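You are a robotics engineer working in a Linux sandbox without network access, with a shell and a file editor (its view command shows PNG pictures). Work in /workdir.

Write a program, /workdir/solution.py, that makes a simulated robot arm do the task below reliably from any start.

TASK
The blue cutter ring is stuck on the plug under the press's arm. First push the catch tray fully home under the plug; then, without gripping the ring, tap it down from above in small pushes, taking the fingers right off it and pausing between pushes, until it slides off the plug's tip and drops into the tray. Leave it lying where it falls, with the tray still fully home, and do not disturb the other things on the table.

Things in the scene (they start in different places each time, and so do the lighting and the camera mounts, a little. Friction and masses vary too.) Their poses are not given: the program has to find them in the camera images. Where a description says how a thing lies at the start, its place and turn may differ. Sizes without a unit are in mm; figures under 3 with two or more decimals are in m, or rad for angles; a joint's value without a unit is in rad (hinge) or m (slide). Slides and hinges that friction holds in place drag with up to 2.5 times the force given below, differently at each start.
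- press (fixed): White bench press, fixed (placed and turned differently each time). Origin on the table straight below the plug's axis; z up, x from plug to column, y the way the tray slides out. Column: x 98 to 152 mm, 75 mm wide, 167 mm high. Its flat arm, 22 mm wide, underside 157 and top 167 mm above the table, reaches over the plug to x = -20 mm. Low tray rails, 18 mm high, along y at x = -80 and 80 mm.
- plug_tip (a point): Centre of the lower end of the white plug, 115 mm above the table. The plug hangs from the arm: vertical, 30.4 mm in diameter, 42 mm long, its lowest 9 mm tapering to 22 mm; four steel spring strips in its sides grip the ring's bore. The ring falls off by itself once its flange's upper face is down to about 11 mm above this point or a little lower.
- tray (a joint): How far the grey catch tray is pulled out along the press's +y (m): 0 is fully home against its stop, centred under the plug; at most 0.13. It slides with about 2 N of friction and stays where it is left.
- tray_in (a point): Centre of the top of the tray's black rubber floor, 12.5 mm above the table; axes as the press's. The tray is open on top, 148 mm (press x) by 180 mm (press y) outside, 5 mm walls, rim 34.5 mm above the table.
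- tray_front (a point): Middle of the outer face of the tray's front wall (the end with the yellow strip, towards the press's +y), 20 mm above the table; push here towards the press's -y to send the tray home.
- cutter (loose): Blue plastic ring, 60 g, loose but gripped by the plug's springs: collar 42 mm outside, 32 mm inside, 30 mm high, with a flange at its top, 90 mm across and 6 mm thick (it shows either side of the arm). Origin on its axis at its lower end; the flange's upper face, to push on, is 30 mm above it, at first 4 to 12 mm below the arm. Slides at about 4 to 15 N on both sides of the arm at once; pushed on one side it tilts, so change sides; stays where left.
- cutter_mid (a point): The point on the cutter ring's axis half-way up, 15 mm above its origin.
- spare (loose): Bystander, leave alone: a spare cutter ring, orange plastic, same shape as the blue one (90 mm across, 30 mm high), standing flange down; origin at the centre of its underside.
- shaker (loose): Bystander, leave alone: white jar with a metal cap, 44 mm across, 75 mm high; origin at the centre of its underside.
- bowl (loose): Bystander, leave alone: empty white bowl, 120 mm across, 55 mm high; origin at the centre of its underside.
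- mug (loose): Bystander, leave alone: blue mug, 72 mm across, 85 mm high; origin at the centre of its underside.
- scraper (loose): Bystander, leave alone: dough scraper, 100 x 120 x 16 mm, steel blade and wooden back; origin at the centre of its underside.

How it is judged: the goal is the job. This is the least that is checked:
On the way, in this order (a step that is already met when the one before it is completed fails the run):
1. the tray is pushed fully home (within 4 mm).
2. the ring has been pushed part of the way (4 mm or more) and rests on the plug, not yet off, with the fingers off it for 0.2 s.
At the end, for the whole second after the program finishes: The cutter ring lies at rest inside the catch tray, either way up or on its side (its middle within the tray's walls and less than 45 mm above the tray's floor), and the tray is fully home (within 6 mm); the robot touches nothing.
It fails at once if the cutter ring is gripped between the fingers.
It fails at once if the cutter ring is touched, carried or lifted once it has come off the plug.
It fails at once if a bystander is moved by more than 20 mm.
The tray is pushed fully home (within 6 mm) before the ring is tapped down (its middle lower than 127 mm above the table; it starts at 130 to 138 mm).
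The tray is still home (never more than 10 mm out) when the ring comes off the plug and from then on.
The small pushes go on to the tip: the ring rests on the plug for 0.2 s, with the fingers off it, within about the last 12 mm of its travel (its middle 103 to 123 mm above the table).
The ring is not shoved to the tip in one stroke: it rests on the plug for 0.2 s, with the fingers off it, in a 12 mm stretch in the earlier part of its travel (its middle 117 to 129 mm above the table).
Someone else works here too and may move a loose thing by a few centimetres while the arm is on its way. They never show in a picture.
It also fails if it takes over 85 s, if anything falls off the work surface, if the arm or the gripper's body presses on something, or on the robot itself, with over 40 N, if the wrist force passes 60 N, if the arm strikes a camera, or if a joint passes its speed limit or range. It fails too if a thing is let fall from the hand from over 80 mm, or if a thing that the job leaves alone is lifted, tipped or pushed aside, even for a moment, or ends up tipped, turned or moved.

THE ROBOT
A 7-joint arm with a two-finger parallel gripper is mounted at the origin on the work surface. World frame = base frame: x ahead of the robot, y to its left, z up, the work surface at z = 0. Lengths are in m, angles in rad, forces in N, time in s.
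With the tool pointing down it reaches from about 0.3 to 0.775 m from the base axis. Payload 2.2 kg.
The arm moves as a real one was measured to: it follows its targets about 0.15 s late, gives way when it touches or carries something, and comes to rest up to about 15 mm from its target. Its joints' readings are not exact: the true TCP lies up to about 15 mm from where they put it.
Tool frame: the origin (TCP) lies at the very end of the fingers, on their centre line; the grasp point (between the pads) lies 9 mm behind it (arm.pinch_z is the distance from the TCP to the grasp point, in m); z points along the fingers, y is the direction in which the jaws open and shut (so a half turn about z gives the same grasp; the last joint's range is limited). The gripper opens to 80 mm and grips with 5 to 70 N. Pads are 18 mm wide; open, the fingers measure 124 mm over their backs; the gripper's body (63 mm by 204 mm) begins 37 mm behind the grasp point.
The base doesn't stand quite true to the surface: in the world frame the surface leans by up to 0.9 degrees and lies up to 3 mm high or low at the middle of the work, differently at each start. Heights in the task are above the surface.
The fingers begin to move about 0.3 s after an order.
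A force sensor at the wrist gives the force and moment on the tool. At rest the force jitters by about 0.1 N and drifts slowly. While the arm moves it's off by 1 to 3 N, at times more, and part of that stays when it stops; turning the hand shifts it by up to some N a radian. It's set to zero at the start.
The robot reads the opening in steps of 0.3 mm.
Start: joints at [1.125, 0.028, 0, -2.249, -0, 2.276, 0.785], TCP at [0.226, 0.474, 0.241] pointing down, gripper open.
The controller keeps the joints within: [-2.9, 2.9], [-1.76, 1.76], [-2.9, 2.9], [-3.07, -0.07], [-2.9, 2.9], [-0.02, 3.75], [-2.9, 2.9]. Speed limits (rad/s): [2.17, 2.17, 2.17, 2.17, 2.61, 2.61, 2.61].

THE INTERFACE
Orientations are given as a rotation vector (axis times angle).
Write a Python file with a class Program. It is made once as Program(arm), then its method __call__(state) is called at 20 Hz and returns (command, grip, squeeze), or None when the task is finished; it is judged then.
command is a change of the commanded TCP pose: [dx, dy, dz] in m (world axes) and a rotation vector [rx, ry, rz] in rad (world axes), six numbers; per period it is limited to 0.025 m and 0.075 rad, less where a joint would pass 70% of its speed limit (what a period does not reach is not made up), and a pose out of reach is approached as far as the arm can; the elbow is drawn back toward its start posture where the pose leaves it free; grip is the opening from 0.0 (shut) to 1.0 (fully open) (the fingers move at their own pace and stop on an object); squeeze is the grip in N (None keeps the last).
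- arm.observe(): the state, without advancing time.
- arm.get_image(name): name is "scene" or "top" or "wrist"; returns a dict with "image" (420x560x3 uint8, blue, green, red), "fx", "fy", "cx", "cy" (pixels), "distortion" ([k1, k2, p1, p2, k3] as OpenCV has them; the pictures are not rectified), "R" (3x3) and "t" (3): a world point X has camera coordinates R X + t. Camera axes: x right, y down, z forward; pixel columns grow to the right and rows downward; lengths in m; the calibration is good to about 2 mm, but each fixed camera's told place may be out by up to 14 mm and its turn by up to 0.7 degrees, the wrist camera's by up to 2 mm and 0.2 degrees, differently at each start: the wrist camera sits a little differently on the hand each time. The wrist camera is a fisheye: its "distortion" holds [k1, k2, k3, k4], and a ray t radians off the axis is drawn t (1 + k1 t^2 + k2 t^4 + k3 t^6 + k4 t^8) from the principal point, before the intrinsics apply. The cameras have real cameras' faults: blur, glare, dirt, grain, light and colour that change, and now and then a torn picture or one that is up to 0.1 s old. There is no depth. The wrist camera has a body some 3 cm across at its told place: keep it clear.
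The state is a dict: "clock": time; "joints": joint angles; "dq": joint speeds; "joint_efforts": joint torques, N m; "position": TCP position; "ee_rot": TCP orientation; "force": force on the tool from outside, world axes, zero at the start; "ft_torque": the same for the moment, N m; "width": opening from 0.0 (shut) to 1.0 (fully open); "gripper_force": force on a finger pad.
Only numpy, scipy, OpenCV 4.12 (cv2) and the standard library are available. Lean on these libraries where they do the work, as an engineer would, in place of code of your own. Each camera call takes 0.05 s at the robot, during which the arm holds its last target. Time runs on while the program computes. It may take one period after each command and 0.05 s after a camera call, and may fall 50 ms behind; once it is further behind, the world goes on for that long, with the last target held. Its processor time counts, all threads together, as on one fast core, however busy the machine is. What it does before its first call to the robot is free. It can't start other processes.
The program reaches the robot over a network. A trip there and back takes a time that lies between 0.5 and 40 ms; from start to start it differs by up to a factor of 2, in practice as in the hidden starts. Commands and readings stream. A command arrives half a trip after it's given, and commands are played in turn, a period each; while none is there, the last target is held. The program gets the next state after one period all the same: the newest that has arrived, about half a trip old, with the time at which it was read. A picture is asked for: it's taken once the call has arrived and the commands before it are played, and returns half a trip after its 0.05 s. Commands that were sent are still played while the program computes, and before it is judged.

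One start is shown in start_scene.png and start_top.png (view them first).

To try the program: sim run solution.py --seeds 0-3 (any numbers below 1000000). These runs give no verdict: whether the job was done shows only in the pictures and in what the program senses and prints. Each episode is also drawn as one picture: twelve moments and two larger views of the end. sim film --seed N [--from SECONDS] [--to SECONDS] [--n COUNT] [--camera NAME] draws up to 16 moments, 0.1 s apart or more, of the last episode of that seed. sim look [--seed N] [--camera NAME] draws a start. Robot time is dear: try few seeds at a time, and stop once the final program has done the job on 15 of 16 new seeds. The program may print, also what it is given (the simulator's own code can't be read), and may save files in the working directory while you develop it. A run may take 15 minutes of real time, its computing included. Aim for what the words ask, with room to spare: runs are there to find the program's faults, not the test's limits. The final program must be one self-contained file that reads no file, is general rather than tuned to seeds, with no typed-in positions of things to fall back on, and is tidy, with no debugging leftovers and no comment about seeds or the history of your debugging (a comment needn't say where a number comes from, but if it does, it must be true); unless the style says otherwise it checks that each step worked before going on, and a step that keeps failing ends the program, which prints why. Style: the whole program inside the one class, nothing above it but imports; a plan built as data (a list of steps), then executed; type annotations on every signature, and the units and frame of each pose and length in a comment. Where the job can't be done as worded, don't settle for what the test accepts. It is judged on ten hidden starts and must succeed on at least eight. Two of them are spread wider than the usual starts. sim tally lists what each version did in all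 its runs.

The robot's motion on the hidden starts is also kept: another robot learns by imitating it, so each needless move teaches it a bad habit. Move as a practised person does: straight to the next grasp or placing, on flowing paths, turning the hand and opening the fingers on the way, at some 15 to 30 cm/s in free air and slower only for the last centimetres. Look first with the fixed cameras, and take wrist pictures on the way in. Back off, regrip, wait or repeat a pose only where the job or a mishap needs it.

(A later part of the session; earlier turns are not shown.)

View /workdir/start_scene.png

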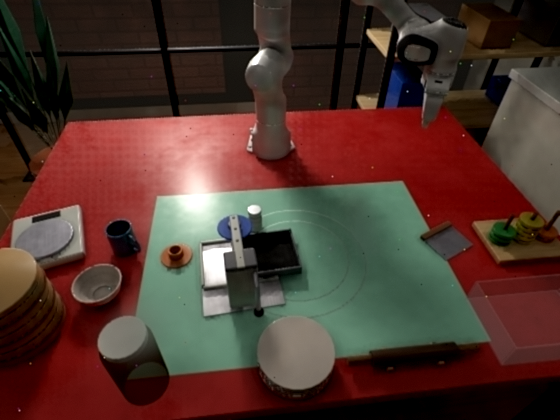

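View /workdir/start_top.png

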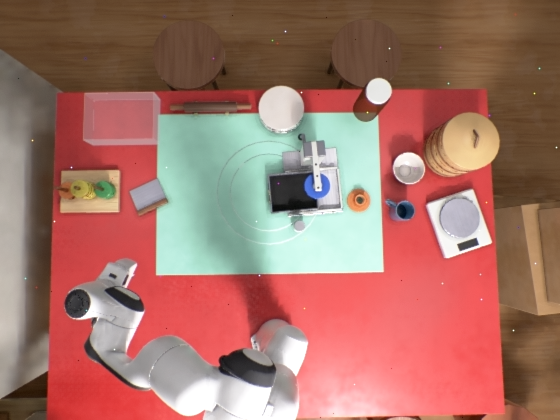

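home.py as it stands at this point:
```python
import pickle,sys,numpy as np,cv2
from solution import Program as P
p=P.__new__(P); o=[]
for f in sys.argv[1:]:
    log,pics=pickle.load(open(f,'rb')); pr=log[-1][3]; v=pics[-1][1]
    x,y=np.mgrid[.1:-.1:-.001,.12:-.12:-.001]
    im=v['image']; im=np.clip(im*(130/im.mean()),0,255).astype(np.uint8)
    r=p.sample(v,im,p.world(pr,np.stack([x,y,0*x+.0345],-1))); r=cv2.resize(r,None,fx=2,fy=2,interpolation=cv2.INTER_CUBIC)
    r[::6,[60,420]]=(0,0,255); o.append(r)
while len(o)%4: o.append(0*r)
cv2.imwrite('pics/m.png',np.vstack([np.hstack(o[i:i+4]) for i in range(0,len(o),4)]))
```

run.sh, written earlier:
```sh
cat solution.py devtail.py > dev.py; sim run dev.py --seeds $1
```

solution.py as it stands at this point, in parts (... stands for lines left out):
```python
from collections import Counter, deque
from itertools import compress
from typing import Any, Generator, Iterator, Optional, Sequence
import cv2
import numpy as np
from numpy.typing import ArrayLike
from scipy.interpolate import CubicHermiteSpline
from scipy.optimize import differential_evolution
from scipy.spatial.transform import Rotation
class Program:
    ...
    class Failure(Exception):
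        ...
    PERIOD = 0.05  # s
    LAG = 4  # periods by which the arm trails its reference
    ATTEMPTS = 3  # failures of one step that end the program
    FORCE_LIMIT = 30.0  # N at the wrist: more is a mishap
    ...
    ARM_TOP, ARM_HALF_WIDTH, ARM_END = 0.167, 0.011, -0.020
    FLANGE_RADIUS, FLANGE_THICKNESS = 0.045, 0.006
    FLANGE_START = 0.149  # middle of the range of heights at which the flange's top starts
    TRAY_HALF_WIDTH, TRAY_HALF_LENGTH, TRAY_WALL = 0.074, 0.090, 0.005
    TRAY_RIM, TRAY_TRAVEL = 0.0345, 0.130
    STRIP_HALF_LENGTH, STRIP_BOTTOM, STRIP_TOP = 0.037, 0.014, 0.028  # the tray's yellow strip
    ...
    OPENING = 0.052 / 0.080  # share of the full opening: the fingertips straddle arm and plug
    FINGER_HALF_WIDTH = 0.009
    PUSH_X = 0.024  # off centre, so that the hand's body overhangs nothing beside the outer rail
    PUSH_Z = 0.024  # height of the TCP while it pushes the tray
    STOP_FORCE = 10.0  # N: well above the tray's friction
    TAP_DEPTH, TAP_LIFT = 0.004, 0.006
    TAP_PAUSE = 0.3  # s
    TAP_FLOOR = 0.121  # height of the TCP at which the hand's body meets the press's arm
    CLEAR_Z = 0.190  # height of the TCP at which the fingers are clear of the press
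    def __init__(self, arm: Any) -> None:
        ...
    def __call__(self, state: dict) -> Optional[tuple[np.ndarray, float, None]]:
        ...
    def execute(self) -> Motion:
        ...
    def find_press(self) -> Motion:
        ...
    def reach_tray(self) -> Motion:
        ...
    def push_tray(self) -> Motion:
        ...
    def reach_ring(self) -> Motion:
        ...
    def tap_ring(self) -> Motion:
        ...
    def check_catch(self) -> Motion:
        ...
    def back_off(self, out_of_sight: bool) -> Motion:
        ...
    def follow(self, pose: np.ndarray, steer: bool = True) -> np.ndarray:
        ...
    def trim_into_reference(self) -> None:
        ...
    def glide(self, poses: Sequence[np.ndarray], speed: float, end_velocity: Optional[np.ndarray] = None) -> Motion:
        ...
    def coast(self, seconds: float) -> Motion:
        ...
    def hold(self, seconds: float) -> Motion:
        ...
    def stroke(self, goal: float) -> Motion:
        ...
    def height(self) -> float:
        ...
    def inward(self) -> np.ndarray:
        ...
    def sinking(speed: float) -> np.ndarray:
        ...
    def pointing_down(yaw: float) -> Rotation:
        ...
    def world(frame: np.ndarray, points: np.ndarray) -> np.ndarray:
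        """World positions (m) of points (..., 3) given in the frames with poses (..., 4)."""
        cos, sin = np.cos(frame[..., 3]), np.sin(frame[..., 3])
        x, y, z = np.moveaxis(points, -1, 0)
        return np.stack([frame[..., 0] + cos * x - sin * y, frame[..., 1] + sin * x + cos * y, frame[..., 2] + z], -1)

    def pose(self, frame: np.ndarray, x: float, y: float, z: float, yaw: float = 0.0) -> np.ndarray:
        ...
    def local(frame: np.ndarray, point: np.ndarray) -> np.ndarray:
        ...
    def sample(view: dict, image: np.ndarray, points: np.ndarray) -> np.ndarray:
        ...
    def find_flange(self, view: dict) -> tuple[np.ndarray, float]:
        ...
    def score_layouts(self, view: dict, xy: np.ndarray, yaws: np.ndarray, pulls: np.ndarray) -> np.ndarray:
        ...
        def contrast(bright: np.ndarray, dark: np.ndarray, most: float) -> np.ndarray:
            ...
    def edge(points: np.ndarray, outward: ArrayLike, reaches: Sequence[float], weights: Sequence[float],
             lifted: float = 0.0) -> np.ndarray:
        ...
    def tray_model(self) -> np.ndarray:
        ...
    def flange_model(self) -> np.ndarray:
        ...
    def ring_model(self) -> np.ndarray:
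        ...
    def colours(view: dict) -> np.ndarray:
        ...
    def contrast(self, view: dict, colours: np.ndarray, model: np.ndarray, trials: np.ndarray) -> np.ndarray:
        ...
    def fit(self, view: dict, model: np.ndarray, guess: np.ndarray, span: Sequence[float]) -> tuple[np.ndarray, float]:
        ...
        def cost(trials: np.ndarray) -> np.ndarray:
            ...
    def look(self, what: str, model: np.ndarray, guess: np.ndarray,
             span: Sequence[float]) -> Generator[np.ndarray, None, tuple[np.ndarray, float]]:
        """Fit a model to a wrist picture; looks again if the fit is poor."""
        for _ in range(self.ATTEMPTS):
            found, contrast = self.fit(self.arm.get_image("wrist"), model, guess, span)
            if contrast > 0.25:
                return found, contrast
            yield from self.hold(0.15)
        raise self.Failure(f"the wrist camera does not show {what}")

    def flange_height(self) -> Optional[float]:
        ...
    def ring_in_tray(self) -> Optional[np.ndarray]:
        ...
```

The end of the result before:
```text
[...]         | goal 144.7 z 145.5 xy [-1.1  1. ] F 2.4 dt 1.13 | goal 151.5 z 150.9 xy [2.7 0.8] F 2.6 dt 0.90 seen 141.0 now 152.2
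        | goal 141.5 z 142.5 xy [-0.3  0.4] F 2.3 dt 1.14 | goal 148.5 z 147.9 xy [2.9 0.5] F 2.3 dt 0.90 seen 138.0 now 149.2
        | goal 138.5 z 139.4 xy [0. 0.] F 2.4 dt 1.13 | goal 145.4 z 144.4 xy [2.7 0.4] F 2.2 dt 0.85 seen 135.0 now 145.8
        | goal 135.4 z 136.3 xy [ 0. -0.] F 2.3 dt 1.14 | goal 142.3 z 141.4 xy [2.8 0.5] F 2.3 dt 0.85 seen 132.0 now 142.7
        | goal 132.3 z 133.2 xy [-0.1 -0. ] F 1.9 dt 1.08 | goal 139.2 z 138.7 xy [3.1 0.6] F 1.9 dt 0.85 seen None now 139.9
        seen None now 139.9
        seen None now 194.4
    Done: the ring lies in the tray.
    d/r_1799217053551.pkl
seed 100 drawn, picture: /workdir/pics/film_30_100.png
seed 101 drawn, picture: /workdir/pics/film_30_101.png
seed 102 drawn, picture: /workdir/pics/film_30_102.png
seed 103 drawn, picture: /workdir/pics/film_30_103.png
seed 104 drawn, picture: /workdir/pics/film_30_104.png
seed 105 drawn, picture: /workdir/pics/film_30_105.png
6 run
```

```bash
cd /workdir; sed -n 372p solution.py; python3 - <<'E'
s=open('solution.py').read()
a='''        frames = '''
L=s.split('\n'); print(L[371])
if 'return np.stack([frame' in L[371]:
    L[371]=L[371].replace(', frame[..., 1] + sin',',\n                         frame[..., 1] + sin').replace(', frame[..., 2]',',\n                         frame[..., 2]')
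open('solution.py','w').write('\n'.join(L))
E
awk 'length>120{print FNR": "$0}' solution.py
```

```text
            shape = (np.hypot(x, y) < self.FLANGE_RADIUS) & ((abs(across) > self.ARM_HALF_WIDTH) | (along < self.ARM_END))
            shape = (np.hypot(x, y) < self.FLANGE_RADIUS) & ((abs(across) > self.ARM_HALF_WIDTH) | (along < self.ARM_END))
372:             shape = (np.hypot(x, y) < self.FLANGE_RADIUS) & ((abs(across) > self.ARM_HALF_WIDTH) | (along < self.ARM_END))
```

```bash
cd /workdir; python3 - <<'E'
s=open('solution.py').read()
s=s.replace("""            shape = (np.hypot(x, y) < self.FLANGE_RADIUS) & ((abs(across) > self.ARM_HALF_WIDTH) | (along < self.ARM_END))
""","""            beside_arm = (abs(across) > self.ARM_HALF_WIDTH) | (along < self.ARM_END)
            shape = (np.hypot(x, y) < self.FLANGE_RADIUS) & beside_arm
""")
open('solution.py','w').write(s)
E
sh run.sh 2000-2005 | sed -E 's/xy \[[^]]*\]//g; s/\| goal [0-9.]+//g' | grep -v -e drawn -e 'pull'; sim run solution.py --seeds 31000-31003; python3 home.py $(ls d/r_* | tail -12)
```

View /workdir/pics/m.png

```text
seed 2000: ran (26.02 s, 0.41 s of it while the program computed)
  peaks (forces smoothed over 0.04 s; joint_speed as a share of its limit): {'wrist_N': 15.29, 'joint_speed': 0.38}
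  printed:
      t=2.31 fit [ 0.4608  0.2245  0.0013 -0.0121] 0.37 d [ -9.2  -1.5   1.3 -12.1]
      t=7.69 fit [ 0.4613  0.044   0.0042 -0.0104  0.153 ] 0.45 d [ 2.1  0.1  2.9 -1.4  4. ]
       stop in press [22.0784 98.918  20.8872]
         z 149.6  F 1.9 dt 0.95  z 154.9  F 1.6 dt 0.85 seen 147.0 now 156.3
         z 146.6  F 1.7 dt 1.03  z 152.1  F 1.7 dt 0.90 seen 145.5 now 153.5
         z 143.2  F 1.7 dt 1.09  z 148.4  F 1.8 dt 0.85 seen 140.5 now 149.9
         z 140.2  F 1.7 dt 1.03  z 145.3  F 1.8 dt 0.85 seen 137.0 now 146.8
         z 137.1  F 1.6 dt 1.04  z 142.3  F 1.7 dt 0.85 seen 134.0 now 143.7
         z 134.0  F 1.2 dt 0.88  z 139.0  F 1.2 dt 0.85 seen 132.5 now 140.7
         z 130.6  F 0.9 dt 0.89  z 135.6  F 0.5 dt 0.75 seen None now 137.1
        seen None now 137.1
        seen None now 195.2
    Done: the ring lies in the tray.
    d/r_1799217250395.pkl
seed 2001: ran (26.26 s, 0.44 s of it while the program computed)
  peaks (forces smoothed over 0.04 s; joint_speed as a share of its limit): {'wrist_N': 12.76, 'joint_speed': 0.44}
  printed:
      t=2.78 fit [0.4913 0.0563 0.0006 0.2594] 0.41 d [ -2.  -14.7   0.6 -19.8]
      t=7.93 fit [ 0.5337 -0.0957  0.002   0.261   0.153 ] 0.50 d [ 0.6  2.6  1.5 -3.4  4. ]
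       stop in press [23.0679 96.7276 22.4971]
         z 149.5  F 1.9 dt 0.95  z 154.5  F 1.7 dt 0.80 seen 146.0 now 155.7
         z 146.4  F 1.6 dt 1.03  z 151.6  F 1.8 dt 0.85 seen 143.0 now 152.9
         z 143.2  F 1.7 dt 1.07  z 148.7  F 1.6 dt 0.85 seen 140.0 now 149.9
         z 139.9  F 1.7 dt 1.08  z 145.4  F 1.8 dt 0.85 seen 136.5 now 146.5
         z 136.9  F 1.7 dt 1.03  z 142.2  F 1.7 dt 0.85 seen 134.0 now 143.4
         z 133.9  F 1.8 dt 1.03  z 139.2  F 1.7 dt 0.85 seen 130.5 now 140.4
         z 130.8  F 1.0 dt 0.83  z 135.9  F 0.3 dt 0.75 seen None now 137.2
        seen None now 137.2
        seen None now 193.9
    Done: the ring lies in the tray.
    d/r_1799217228027.pkl
seed 2002: ran (22.78 s, 0.42 s of it while the program computed)
  peaks (forces smoothed over 0.04 s; joint_speed as a share of its limit): {'wrist_N': 13.88, 'joint_speed': 0.37}
  printed:
      t=2.77 fit [ 0.6348  0.2266  0.0054 -0.2422] 0.45 d [ 16.  -14.4   5.4 -67.7]
      t=8.30 fit [ 0.5935  0.0281  0.0042 -0.2314  0.1474] 0.47 d [ 4.  -1.1 -1.2 -6.1 -1.6]
       stop in press [19.135  99.3388 25.8254]
         z 144.1  F 1.6 dt 0.90  z 149.2  F 1.8 dt 1.05 seen 141.5 now 151.2
         z 140.8  F 1.8 dt 1.18  z 146.1  F 1.7 dt 0.85 seen 137.0 now 147.2
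         z 137.6  F 1.7 dt 1.12  z 143.0  F 1.6 dt 0.85 seen 134.0 now 144.1
         z 134.4  F 1.3 dt 1.07  z 139.7  F 1.4 dt 0.85 seen 131.5 now 140.9
         z 131.4  F 0.2 dt 0.78  z 136.7  F 0.2 dt 0.75 seen None now 137.9
        seen None now 137.9
        seen None now 194.8
    Done: the ring lies in the tray.
    d/r_1799217234863.pkl
seed 2003: ran (18.97 s, 0.25 s of it while the program computed)
  peaks (forces smoothed over 0.04 s; joint_speed as a share of its limit): {'wrist_N': 17.3, 'joint_speed': 0.48}
  printed:
      t=2.33 fit [ 0.4192  0.1083 -0.0045  0.2784] 0.50 d [ 10.2 -10.6  -4.5 -35.8]
      t=7.42 fit [ 0.4646 -0.0462 -0.0017  0.2808  0.1468] 0.52 d [-0.4  0.8  2.8 -6.5 -2.2]
       stop in press [24.1927 98.2652 20.6011]
         z 143.4  F 1.8 dt 0.85  z 148.5  F 1.4 dt 0.80 seen 138.0 now 150.1
         z 140.2  F 1.2 dt 0.89  z 145.4  F 1.2 dt 0.85 seen 136.0 now 147.1
         z 137.1  F 1.3 dt 0.90  z 142.7  F 0.9 dt 0.85 seen 133.0 now 144.1
         z 133.9  F 0.9 dt 0.90  z 139.2  F 0.6 dt 0.80 seen None now 140.7
        seen None now 140.7
        seen None now 194.2
    Done: the ring lies in the tray.
    d/r_1799217217449.pkl
seed 2004: ran (22.69 s, 0.05 s of it while the program computed)
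  peaks (forces smoothed over 0.04 s; joint_speed as a share of its limit): {'wrist_N': 12.63, 'joint_speed': 0.39}
  printed:
      t=2.81 fit [0.5491 0.0646 0.0032 0.0766] 0.29 d [-10.7  -5.5   3.2 -28.1]
      t=7.75 fit [ 0.5653 -0.0925  0.0029  0.0814  0.1504] 0.42 d [ 3.  -0.1 -0.3 -2.3  1.4]
       stop in press [22.9055 99.4181 22.1951]
         z 147.4  F 2.5 dt 0.90  z 152.4  F 2.3 dt 1.10 seen 141.0 now 154.5
         z 144.2  F 2.4 dt 1.14  z 149.8  F 2.4 dt 0.90 seen 138.5 now 151.1
         z 141.2  F 2.5 dt 1.15  z 146.2  F 2.7 dt 0.85 seen 135.5 now 147.8
         z 138.1  F 2.4 dt 1.14  z 143.6  F 2.5 dt 0.90 seen 132.5 now 144.9
         z 134.9  F 2.4 dt 1.14  z 140.5  F 2.3 dt 0.85 seen None now 141.7
        seen None now 141.7
        seen None now 195.1
    Done: the ring lies in the tray.
    d/r_1799217299247.pkl
seed 2005: ran (21.52 s, 0.12 s of it while the program computed)
  peaks (forces smoothed over 0.04 s; joint_speed as a share of its limit): {'wrist_N': 13.6, 'joint_speed': 0.45}
  printed:
      t=2.24 fit [0.4449 0.1198 0.0011 0.205 ] 0.55 d [ -4.  -14.9   1.1  -4.5]
      t=7.12 fit [ 0.4776 -0.027   0.0013  0.2188  0.1486] 0.57 d [ 2.7 -3.5  0.2 12.7 -0.4]
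       stop in press [ 24.5819 102.7289  22.1896]
         z 145.2  F 2.0 dt 0.95  z 150.5  F 1.6 dt 0.95 seen 140.0 now 152.1
         z 142.1  F 1.9 dt 1.08  z 147.3  F 1.8 dt 0.85 seen 137.0 now 148.6
         z 139.0  F 2.0 dt 1.07  z 144.3  F 2.1 dt 0.85 seen 134.5 now 145.5
         z 135.9  F 1.6 dt 1.03  z 141.3  F 1.6 dt 0.85 seen 131.5 now 142.5
         z 132.6  F 1.4 dt 1.03  z 138.0  F 0.9 dt 0.80 seen None now 139.1
        seen None now 139.1
        seen None now 194.4
    Done: the ring lies in the tray.
    d/r_1799217298435.pkl
6 run
seed 31000: ran (25.19 s, 1.49 s of it while the program computed)
  peaks (forces smoothed over 0.04 s; joint_speed as a share of its limit): {'wrist_N': 14.69, 'joint_speed': 0.37}
  printed:
    Done: the ring lies in the tray.
seed 31001: ran (24.31 s, 0.3 s of it while the program computed)
  peaks (forces smoothed over 0.04 s; joint_speed as a share of its limit): {'wrist_N': 15.45, 'joint_speed': 0.37}
  printed:
    Done: the ring lies in the tray.
seed 31002: ran (22.77 s, 0.73 s of it while the program computed)
  peaks (forces smoothed over 0.04 s; joint_speed as a share of its limit): {'wrist_N': 15.93, 'joint_speed': 0.37}
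  printed:
    Done: the ring lies in the tray.
seed 31003: ran (25.75 s, 1.11 s of it while the program computed)
  peaks (forces smoothed over 0.04 s; joint_speed as a share of its limit): {'wrist_N': 14.32, 'joint_speed': 0.36}
  printed:
    Done: the ring lies in the tray.
seed 31000 drawn, picture: /workdir/pics/film_40_31000.png
seed 31001 drawn, picture: /workdir/pics/film_40_31001.png
seed 31002 drawn, picture: /workdir/pics/film_40_31002.png
seed 31003 drawn, picture: /workdir/pics/film_40_31003.png
4 run
```

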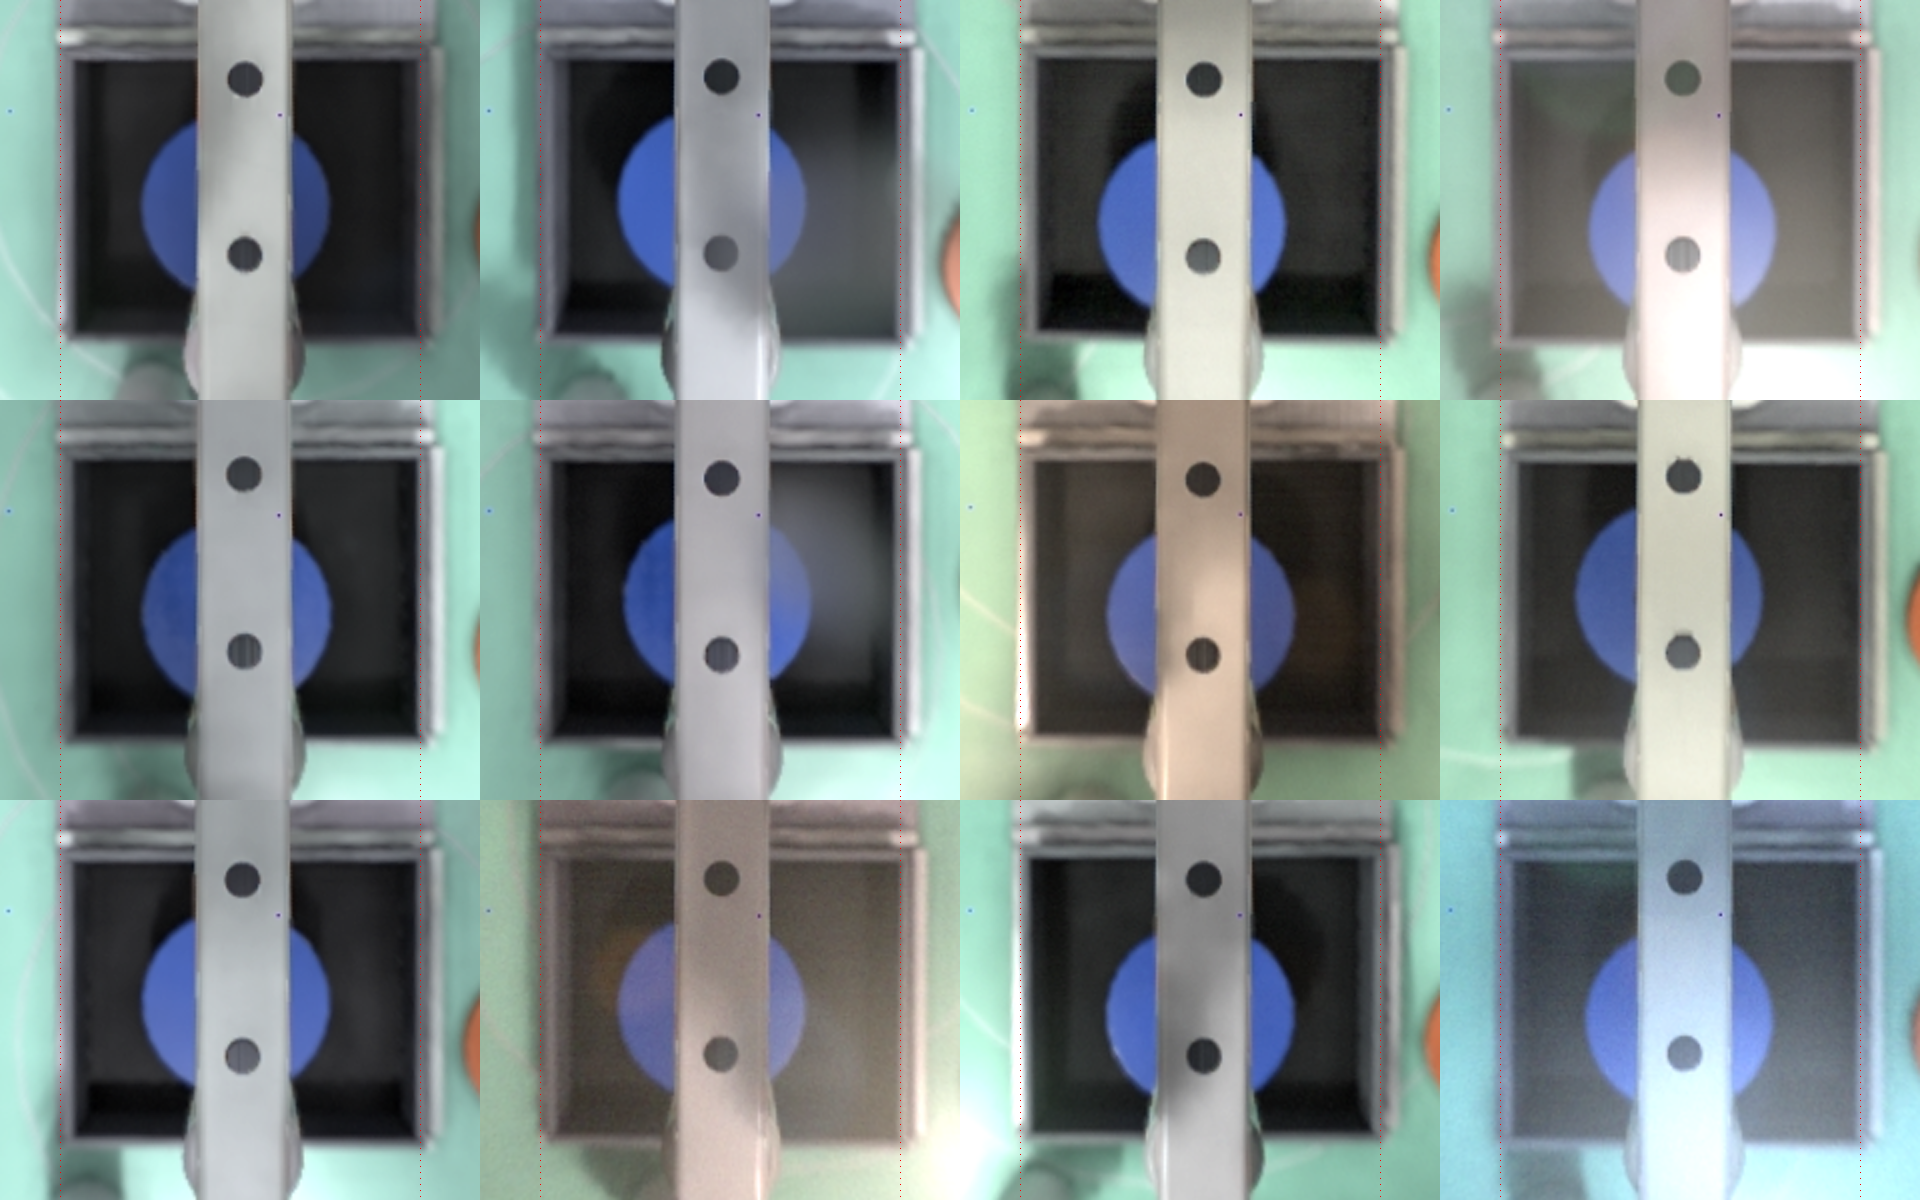

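```bash
cd /workdir; cat > haze.py <<'E'
import pickle,glob,numpy as np,cv2
from solution import Program as P
np.set_printoptions(precision=1,suppress=True,linewidth=170)
p=P.__new__(P); p.rng=rng=np.random.default_rng(1)
for f in sorted(glob.glob('d/r_*'))[-12:]:
    log,pics=pickle.load(open(f,'rb')); o=''
    for k,model,span in ((2,p.tray_model(),[.05,.05,.02,.1]),(3,p.ring_model(),[.02,.02,.01,.08,.006])):
        v=pics[k][1]; g=pics[2][4] if k==2 else np.r_[pics[3][3],.149]
        x,c=p.fit(v,model,g,span)
        h=dict(v,image=np.uint8(v['image']*.55+.45*v['image'].mean())); xh,ch=p.fit(h,model,g,span)
        bad=[]
        for d in ((0,.11),(.1,0),(0,-.1),(-.12,.0)):
            g2=g.copy(); g2[:4]=p.pose(x[:4],*(np.array(d)*(1 if k==2 else .5)),0); bad.append(p.fit(v,model,g2,span)[1])
        o+='  ok %.2f hazy %.2f err %.1f wrong %s'%(c,ch,abs(xh-x)[:3].max()*1e3,np.array(bad)*100)
    print(o)
E
python3 haze.py; python3 - <<'E'
import cv2,numpy as np
cv2.imwrite('/workdir/pics/e.png',np.vstack([np.hstack([cv2.imread(f'/workdir/pics/film_40_{s}.png') for s in (a,a+1)]) for a in (31000,31002)]))
E
```

View /workdir/pics/e.png

```text
  ok 0.52 hazy 0.34 err 0.6 wrong [13.  11.7  3.8  5.7]  ok 0.52 hazy 0.33 err 0.0 wrong [13.3 14.3  7.8 14.2]
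  ok 0.43 hazy 0.28 err 0.1 wrong [ 3.7 12.1  6.1  1.8]  ok 0.54 hazy 0.36 err 0.3 wrong [ 7.8 12.3 11.9 11.8]
  ok 0.47 hazy 0.29 err 0.2 wrong [2.6 7.8 6.1 3.7]  ok 0.53 hazy 0.35 err 0.1 wrong [12.8 11.4 16.  11.2]
  ok 0.40 hazy 0.25 err 0.5 wrong [ 5.5 10.9  5.4  2.3]  ok 0.41 hazy 0.27 err 0.3 wrong [ 8.8 10.3 11.2 11. ]
  ok 0.43 hazy 0.28 err 0.1 wrong [14.2 10.5  4.9  5.4]  ok 0.47 hazy 0.30 err 0.3 wrong [ 9.4 14.6 13.1 13.7]
  ok 0.44 hazy 0.28 err 0.2 wrong [7.1 7.6 7.8 2.6]  ok 0.51 hazy 0.33 err 0.7 wrong [ 9.3 14.2 17.2 11.2]
  ok 0.50 hazy 0.32 err 0.1 wrong [3.9 6.8 4.9 4.5]  ok 0.52 hazy 0.33 err 0.3 wrong [16.2 13.4 12.6 14.7]
  ok 0.41 hazy 0.25 err 0.1 wrong [5.6 9.7 6.2 5.1]  ok 0.50 hazy 0.32 err 0.0 wrong [11.6 13.4 12.4 13.1]
  ok 0.45 hazy 0.30 err 0.3 wrong [2.4 9.8 4.8 3.6]  ok 0.47 hazy 0.30 err 0.3 wrong [11.7 14.1 10.3 11. ]
  ok 0.37 hazy 0.23 err 0.2 wrong [4.7 6.9 4.  3.5]  ok 0.45 hazy 0.29 err 0.1 wrong [ 9.4 10.  10.9 13.8]
  ok 0.55 hazy 0.37 err 0.6 wrong [ 2.7 13.1  5.8  8.6]  ok 0.57 hazy 0.38 err 0.3 wrong [11.8 12.3 11.  14.6]
  ok 0.29 hazy 0.18 err 0.4 wrong [ 2.4 13.  10.5  5.4]  ok 0.42 hazy 0.28 err 0.2 wrong [ 7.9 10.9  9.9 12.6]
```

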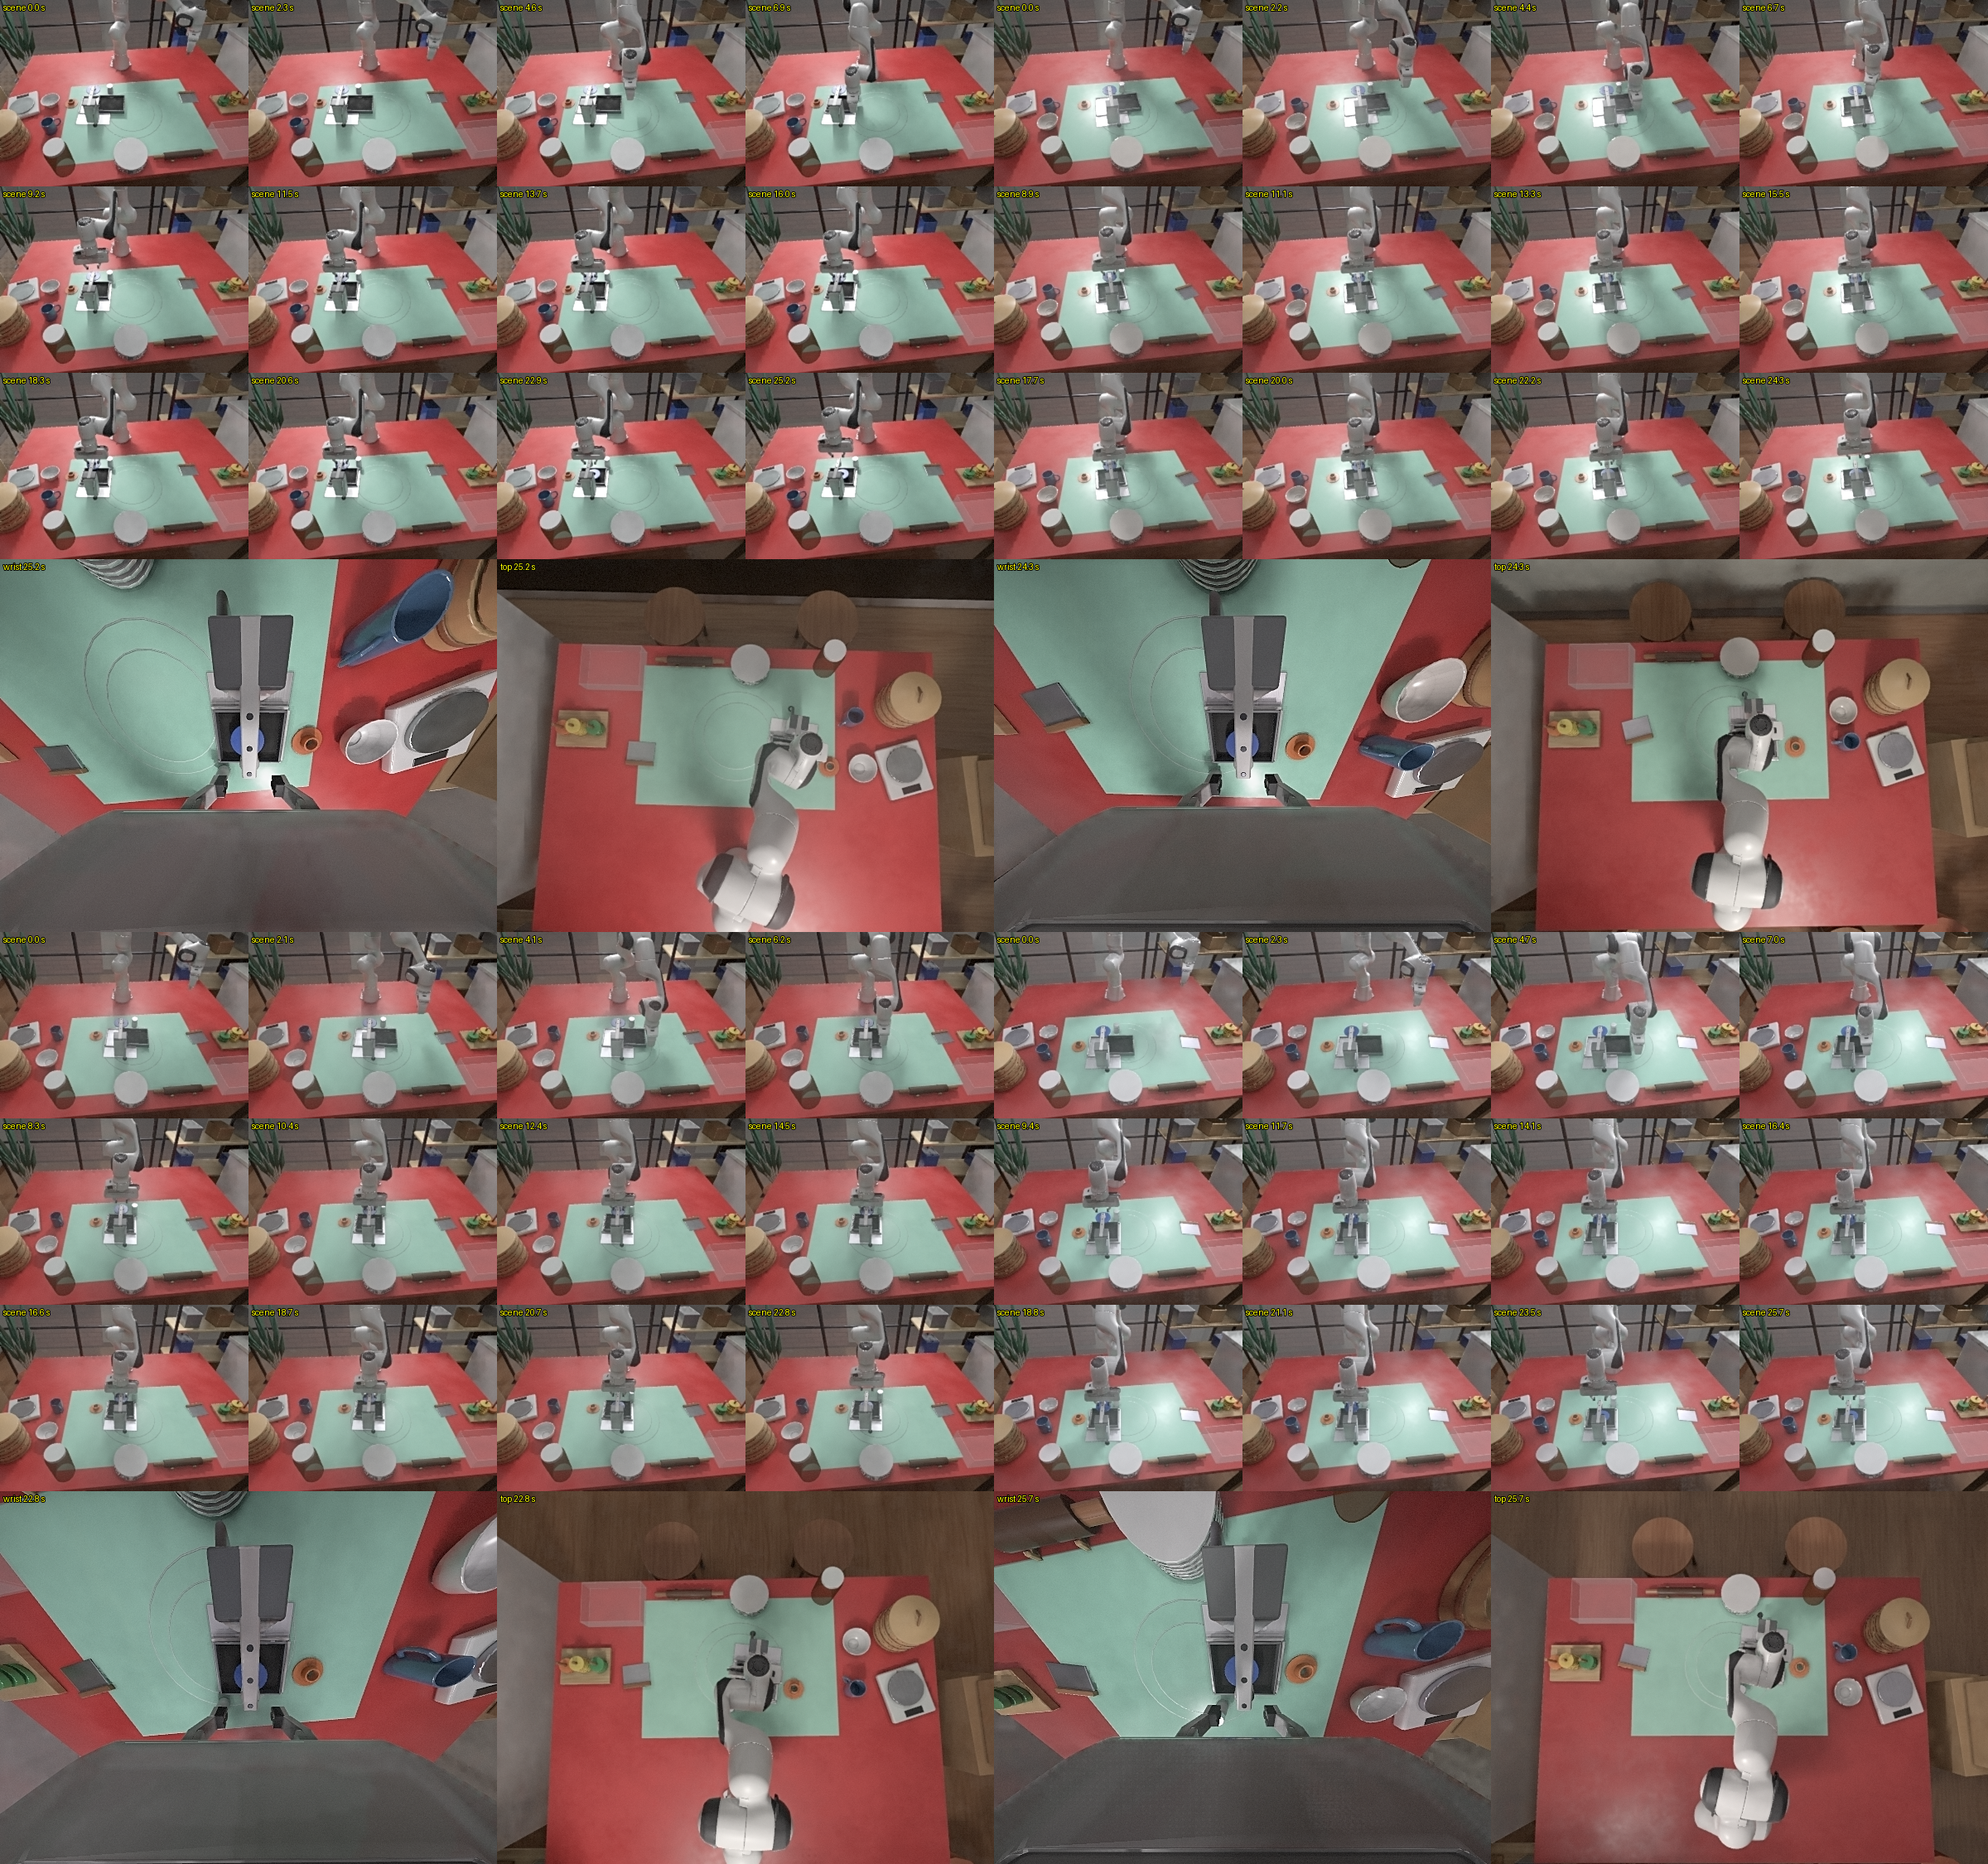

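```bash
cd /workdir; sed -i 's/if contrast > 0.25:/if contrast > 0.19:/' solution.py; sim run solution.py --seeds 52000; sed -n 1,215p solution.py; sim tally | tail -20
```

```text
seed 52000: ran (22.41 s, 0.39 s of it while the program computed)
  peaks (forces smoothed over 0.04 s; joint_speed as a share of its limit): {'wrist_N': 14.13, 'joint_speed': 0.4}
  printed:
    Done: the ring lies in the tray.
seed 52000 drawn, picture: /workdir/pics/film_41_52000.png
1 run
from collections import Counter, deque
from itertools import compress
from typing import Any, Generator, Iterator, Optional, Sequence

import cv2
import numpy as np
from numpy.typing import ArrayLike
from scipy.interpolate import CubicHermiteSpline
from scipy.optimize import differential_evolution
from scipy.spatial.transform import Rotation


class Program:
    """Push the catch tray home, then tap the cutter ring off the plug with both fingertips.

    Units are m, rad, s and N. A "pose" is [x, y, z, yaw] in the world frame; for the hand it is
    the TCP pointing down, with the tool's x axis (the wrist camera's side) at that yaw.
    Lengths and poses passed to `pose` are in the frame named first; speeds are in m/s.
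    Press frame: origin on the table below the plug, x to the column, y the way the tray opens.
    Tray frame: the press's axes, origin on the table below the middle of the tray's front face.
    """

    class Failure(Exception):
        """A step could not be done."""

    Motion = Iterator[np.ndarray]  # one TCP command (m, rad, world axes) per period

    PERIOD = 0.05  # s
    LAG = 4  # periods by which the arm trails its reference
    ATTEMPTS = 3  # failures of one step that end the program
    FORCE_LIMIT = 30.0  # N at the wrist: more is a mishap

    # The things (m, press frame).
    ARM_TOP, ARM_HALF_WIDTH, ARM_END = 0.167, 0.011, -0.020
    FLANGE_RADIUS, FLANGE_THICKNESS = 0.045, 0.006
    FLANGE_START = 0.149  # middle of the range of heights at which the flange's top starts
    TRAY_HALF_WIDTH, TRAY_HALF_LENGTH, TRAY_WALL = 0.074, 0.090, 0.005
    TRAY_RIM, TRAY_TRAVEL = 0.0345, 0.130
    STRIP_HALF_LENGTH, STRIP_BOTTOM, STRIP_TOP = 0.037, 0.014, 0.028  # the tray's yellow strip

    # The hand (m, press frame).
    OPENING = 0.052 / 0.080  # share of the full opening: the fingertips straddle arm and plug
    FINGER_HALF_WIDTH = 0.009
    PUSH_X = 0.024  # off centre, so that the hand's body overhangs nothing beside the outer rail
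    PUSH_Z = 0.024  # height of the TCP while it pushes the tray
    STOP_FORCE = 10.0  # N: well above the tray's friction
    TAP_DEPTH, TAP_LIFT = 0.004, 0.006
    TAP_PAUSE = 0.3  # s
    TAP_FLOOR = 0.121  # height of the TCP at which the hand's body meets the press's arm
    CLEAR_Z = 0.190  # height of the TCP at which the fingers are clear of the press

    def __init__(self, arm: Any) -> None:
        self.arm = arm
        self.rng = np.random.default_rng(0)
        self.state = arm.observe()
        self.speed = 0.0  # m/s, of the TCP as measured
        # What has been commanded so far: position (m, world) and orientation.
        self.sent_position = np.array(self.state["position"])
        self.sent_rotation = Rotation.from_rotvec(self.state["ee_rot"])
        tool_x = self.sent_rotation.apply([1, 0, 0])
        self.reference = np.r_[self.sent_position, np.arctan2(tool_x[1], tool_x[0])]  # hand pose
        self.velocity = np.zeros(4)  # of the reference: m/s and rad/s, world
        self.history = deque([self.reference] * (self.LAG + 1), maxlen=self.LAG + 1)
        self.trim = np.zeros(6)  # m and rad, world axes: makes up for the arm's sag and friction
        self.force_limit = self.FORCE_LIMIT  # N
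        # What has been found out so far.
        self.press = np.zeros(4)  # pose of the press frame
        self.tray = np.zeros(4)  # pose of the tray frame
        self.pull = (0.0, self.TRAY_TRAVEL)  # m: least and most that the tray may be out
        self.stop = np.zeros(3)  # m, world: the TCP when the tray met its stop
        self.flange = self.FLANGE_START  # m, press frame: height of the flange's upper face
        self.ring_contrast = 0.0  # how clearly the wrist camera showed the ring on the plug
        # The plan: what to do, how, and the step to resume from if it fails.
        self.plan = [
            ("find the press", self.find_press, "find the press"),
            ("reach for the tray", self.reach_tray, "find the press"),
            ("push the tray home", self.push_tray, "find the press"),
            ("move over the ring", self.reach_ring, "find the press"),
            ("tap the ring off", self.tap_ring, "move over the ring"),
            ("see the ring at rest in the tray", self.check_catch, "see the ring at rest in the tray"),
        ]
        self.commands = self.execute()

    def __call__(self, state: dict) -> Optional[tuple[np.ndarray, float, None]]:
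        elapsed = state["clock"] - self.state["clock"]
        if elapsed > 0:
            self.speed = np.linalg.norm(state["position"] - self.state["position"]) / elapsed
        self.state = state
        command = next(self.commands, None)
        return None if command is None else (command, self.OPENING, None)

    def execute(self) -> Motion:
        """Run the plan, backing off and resuming after a failed step."""
        names = [name for name, _, _ in self.plan]
        failures: Counter[str] = Counter()
        index = 0
        while index < len(self.plan):
            name, step, resume = self.plan[index]
            try:
                yield from step()
                index += 1
            except self.Failure as failure:
                print(f"Could not {name}: {failure}.")
                failures[name] += 1
                if resume != name:
                    yield from self.back_off(out_of_sight=resume == names[0])
                if failures[name] == self.ATTEMPTS:
                    print(f"Giving up after {self.ATTEMPTS} attempts to {name}.")
                    return
                index = names.index(resume)
        print("Done: the ring lies in the tray.")

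    # ---------------------------------------------------------------- steps

    def find_press(self) -> Motion:
        """Place the press and the tray roughly with the fixed cameras."""
        views = [self.arm.get_image(name) for name in ("top", "scene")]
        places, matches = zip(*(self.find_flange(view) for view in views))
        best = int(np.argmax(matches))
        if matches[best] < 0.55:
            yield from self.hold(0.3)
            raise self.Failure("neither fixed camera shows the blue ring")
        # Each camera is off by its own few centimetres; one that is off by more saw something else.
        agree = [np.linalg.norm(place - places[best]) < 0.06 for place in places]
        yaws, pulls = np.radians(np.arange(-180, 180, 2.0)), np.arange(0, self.TRAY_TRAVEL + 0.001, 0.005)
        score = sum(self.score_layouts(view, place, yaws, pulls) for view, place in compress(zip(views, places), agree))
        i, j = np.unravel_index(score.argmax(), score.shape)
        self.press = np.r_[np.mean(list(compress(places, agree)), axis=0), 0, yaws[i]]
        self.tray = self.pose(self.press, 0, self.TRAY_HALF_LENGTH + pulls[j], 0)

    def reach_tray(self) -> Motion:
        """Come down in front of the tray, placing it exactly with the wrist camera on the way."""
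        yield from self.glide([self.pose(self.tray, self.PUSH_X, 0.05, 0.135, np.pi / 2)], 0.22, self.sinking(0.03))
        yield from self.coast(0.25)
        expected = self.local(self.press, self.tray[:3])[1] - self.TRAY_HALF_LENGTH
        span = [0.05, 0.05, 0.02, 0.1]  # m, m, m, rad (world)
        self.tray, _ = yield from self.look("the tray's front", self.tray_model(), self.tray, span)
        self.tray[3] = 0.75 * self.tray[3] + 0.25 * self.press[3]
        # Where the two looks differ, either the fixed cameras are off or the tray has been moved.
        seen = self.local(self.press, self.tray[:3])[1] - self.TRAY_HALF_LENGTH
        self.pull = (min(expected, seen) - 0.008, max(expected, seen) + 0.015)
        corner, entry = (self.pose(self.tray, self.PUSH_X, gap + self.FINGER_HALF_WIDTH, z, np.pi / 2)
                         for gap, z in ((0.032, 0.05), (0.008, self.PUSH_Z)))
        yield from self.glide([corner, entry], 0.15, 0.06 * self.inward())

    def push_tray(self) -> Motion:
        """Slide the tray in with the sides of the fingertips until its stop holds them."""
        inward = self.inward()
        unloaded = self.state["force"].copy()
        least, most = self.pull
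        while True:
            travel = self.FINGER_HALF_WIDTH - self.local(self.tray, self.state["position"])[1]
            if (unloaded - self.state["force"]) @ inward[:3] > self.STOP_FORCE and self.speed < 0.008:
                break
            if travel > most:
                raise self.Failure("the fingers met no stop")
            wanted = np.interp(least - travel, [0.015, 0.04], [0.04, 0.11])  # m/s
            pace = min(wanted, self.velocity @ inward + 0.01)
            yield self.follow(self.reference + pace * self.PERIOD * inward)
        if travel < least - 0.025:
            raise self.Failure("the fingers were stopped too early")
        self.stop = self.state["position"].copy()
        self.press = self.pose(self.tray, 0, -travel - self.TRAY_HALF_LENGTH, 0)
        self.velocity = np.zeros(4)

    def reach_ring(self) -> Motion:
        """Rise, turn the jaws across the press's arm, and place the ring exactly from above."""
        path = [self.pose(self.press, 0, 0, self.CLEAR_Z + 0.015)]
        if self.local(self.press, self.state["position"])[2] < self.ARM_TOP:
            front = self.TRAY_HALF_LENGTH + self.FINGER_HALF_WIDTH
            path[:0] = [self.pose(self.press, self.PUSH_X, front + 0.010, 0.04, np.pi / 2),
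                        self.pose(self.press, self.PUSH_X, front + 0.015, 0.12, 1.3),
                        self.pose(self.press, 0.012, 0.07, self.CLEAR_Z + 0.012, 0.55)]
        self.trim_into_reference()
        yield from self.glide(path, 0.2, self.sinking(0.025))
        yield from self.coast(0.3)
        guess, span = np.r_[self.press, self.flange], [0.02, 0.02, 0.01, 0.08, 0.006]  # m, m, m, rad (world), m
        found, self.ring_contrast = yield from self.look("the ring", self.ring_model(), guess, span)
        self.press, self.flange = found[:4], found[4]
        out = self.local(self.press, self.stop)[1] - self.FINGER_HALF_WIDTH - self.TRAY_HALF_LENGTH
        if out > 0.010:
            raise self.Failure(f"the tray stopped {out * 1000:.0f} mm short of home")

    def tap_ring(self) -> Motion:
        """Push the flange down a little at a time, on both sides of the arm, until the ring drops."""
        yield from self.glide([self.pose(self.press, 0, 0, self.flange + 0.008)], 0.07, self.sinking(0.03))
        depth, futile = self.flange, 0  # m, press frame: how low the fingertips have been
        while True:
            yield from self.stroke(max(depth - self.TAP_DEPTH, self.TAP_FLOOR))
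            depth = self.height()
            yield from self.stroke(depth + self.TAP_LIFT)
            for _ in range(round(self.TAP_PAUSE / self.PERIOD)):
                yield self.follow(self.reference, steer=False)
            # A second picture makes sure that a missing ring is not just a bad picture.
            seen = self.flange_height() or self.flange_height()
            if seen is None:
                break
            futile = futile + 1 if seen > self.flange - self.TAP_DEPTH / 4 else 0
            if futile == self.ATTEMPTS:
                raise self.Failure("the ring does not move")
            self.flange = seen
        yield from self.glide([self.pose(self.press, 0, 0, self.CLEAR_Z)], 0.15)
        yield from self.hold(0.25)
        if self.flange_height() is not None:
            raise self.Failure("the ring is still on the plug")

    def check_catch(self) -> Motion:
        """See that the ring lies still in the tray."""
        before = None
        for _ in range(15):
            place = self.ring_in_tray()
            if place is not None and before is not None and np.linalg.norm(place - before) < 0.003:
                return
            before = place
            yield from self.hold(0.15)
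version 1, grab.py: 12 runs, on seeds 0-11; peak wrist force 0 N, highest fall 0 mm, largest shift of a thing to be left alone 0 mm
version 2, ex1.py: 4 runs, on seeds 0-3; peak wrist force 2 N, highest fall 0 mm, largest shift of a thing to be left alone 0 mm
version 3, dev.py: 2 runs, on seeds 0-1; peak wrist force 19 N, highest fall 55 mm, largest shift of a thing to be left alone 0 mm
version 4, dev.py: 4 runs, on seeds 2-5; peak wrist force 14 N, highest fall 69 mm, largest shift of a thing to be left alone 0 mm
version 5, injA.py: 1 runs, on seeds 6; peak wrist force 14 N, highest fall 64 mm, largest shift of a thing to be left alone 0 mm
version 6, injB.py: 1 runs, on seeds 7; peak wrist force 16 N, highest fall 58 mm, largest shift of a thing to be left alone 0 mm
version 7, dev.py: 6 runs, on seeds 100-105; peak wrist force 16 N, highest fall 59 mm, largest shift of a thing to be left alone 0 mm
version 8, dev.py: 6 runs, on seeds 2000-2005; peak wrist force 17 N, highest fall 59 mm, largest shift of a thing to be left alone 0 mm
version 9, solution.py: 4 runs, on seeds 31000-31003; peak wrist force 16 N, highest fall 58 mm, largest shift of a thing to be left alone 0 mm
version 10, solution.py as it stands: 1 runs, on seeds 52000; peak wrist force 14 N, highest fall 64 mm, largest shift of a thing to be left alone 0 mm
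```

View /workdir/pics/film_41_52000.png

```bash
cd /workdir; mkdir -p scratch; for f in *.py run.sh d; do [ $f != solution.py ] && mv $f scratch/; done; rm -rf __pycache__; ls; python3 -c "import ast;print([type(n).__name__ for n in ast.parse(open('solution.py').read()).body])"
```

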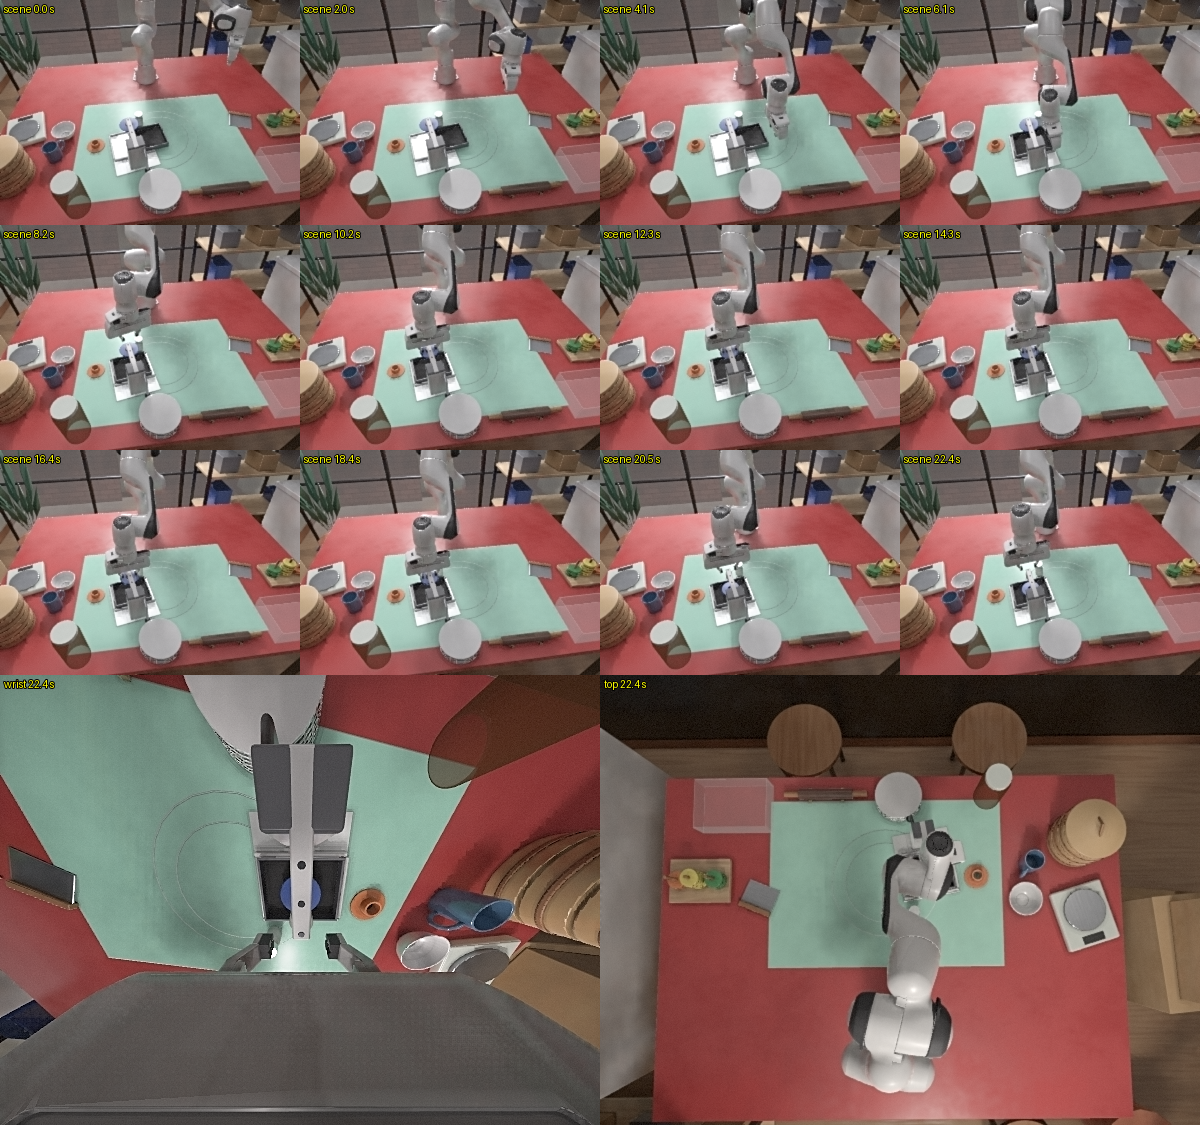

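```text
pics
scratch
solution.py
start_scene.png
start_top.png
['ImportFrom', 'ImportFrom', 'ImportFrom', 'Import', 'Import', 'ImportFrom', 'ImportFrom', 'ImportFrom', 'ImportFrom', 'ClassDef']
```

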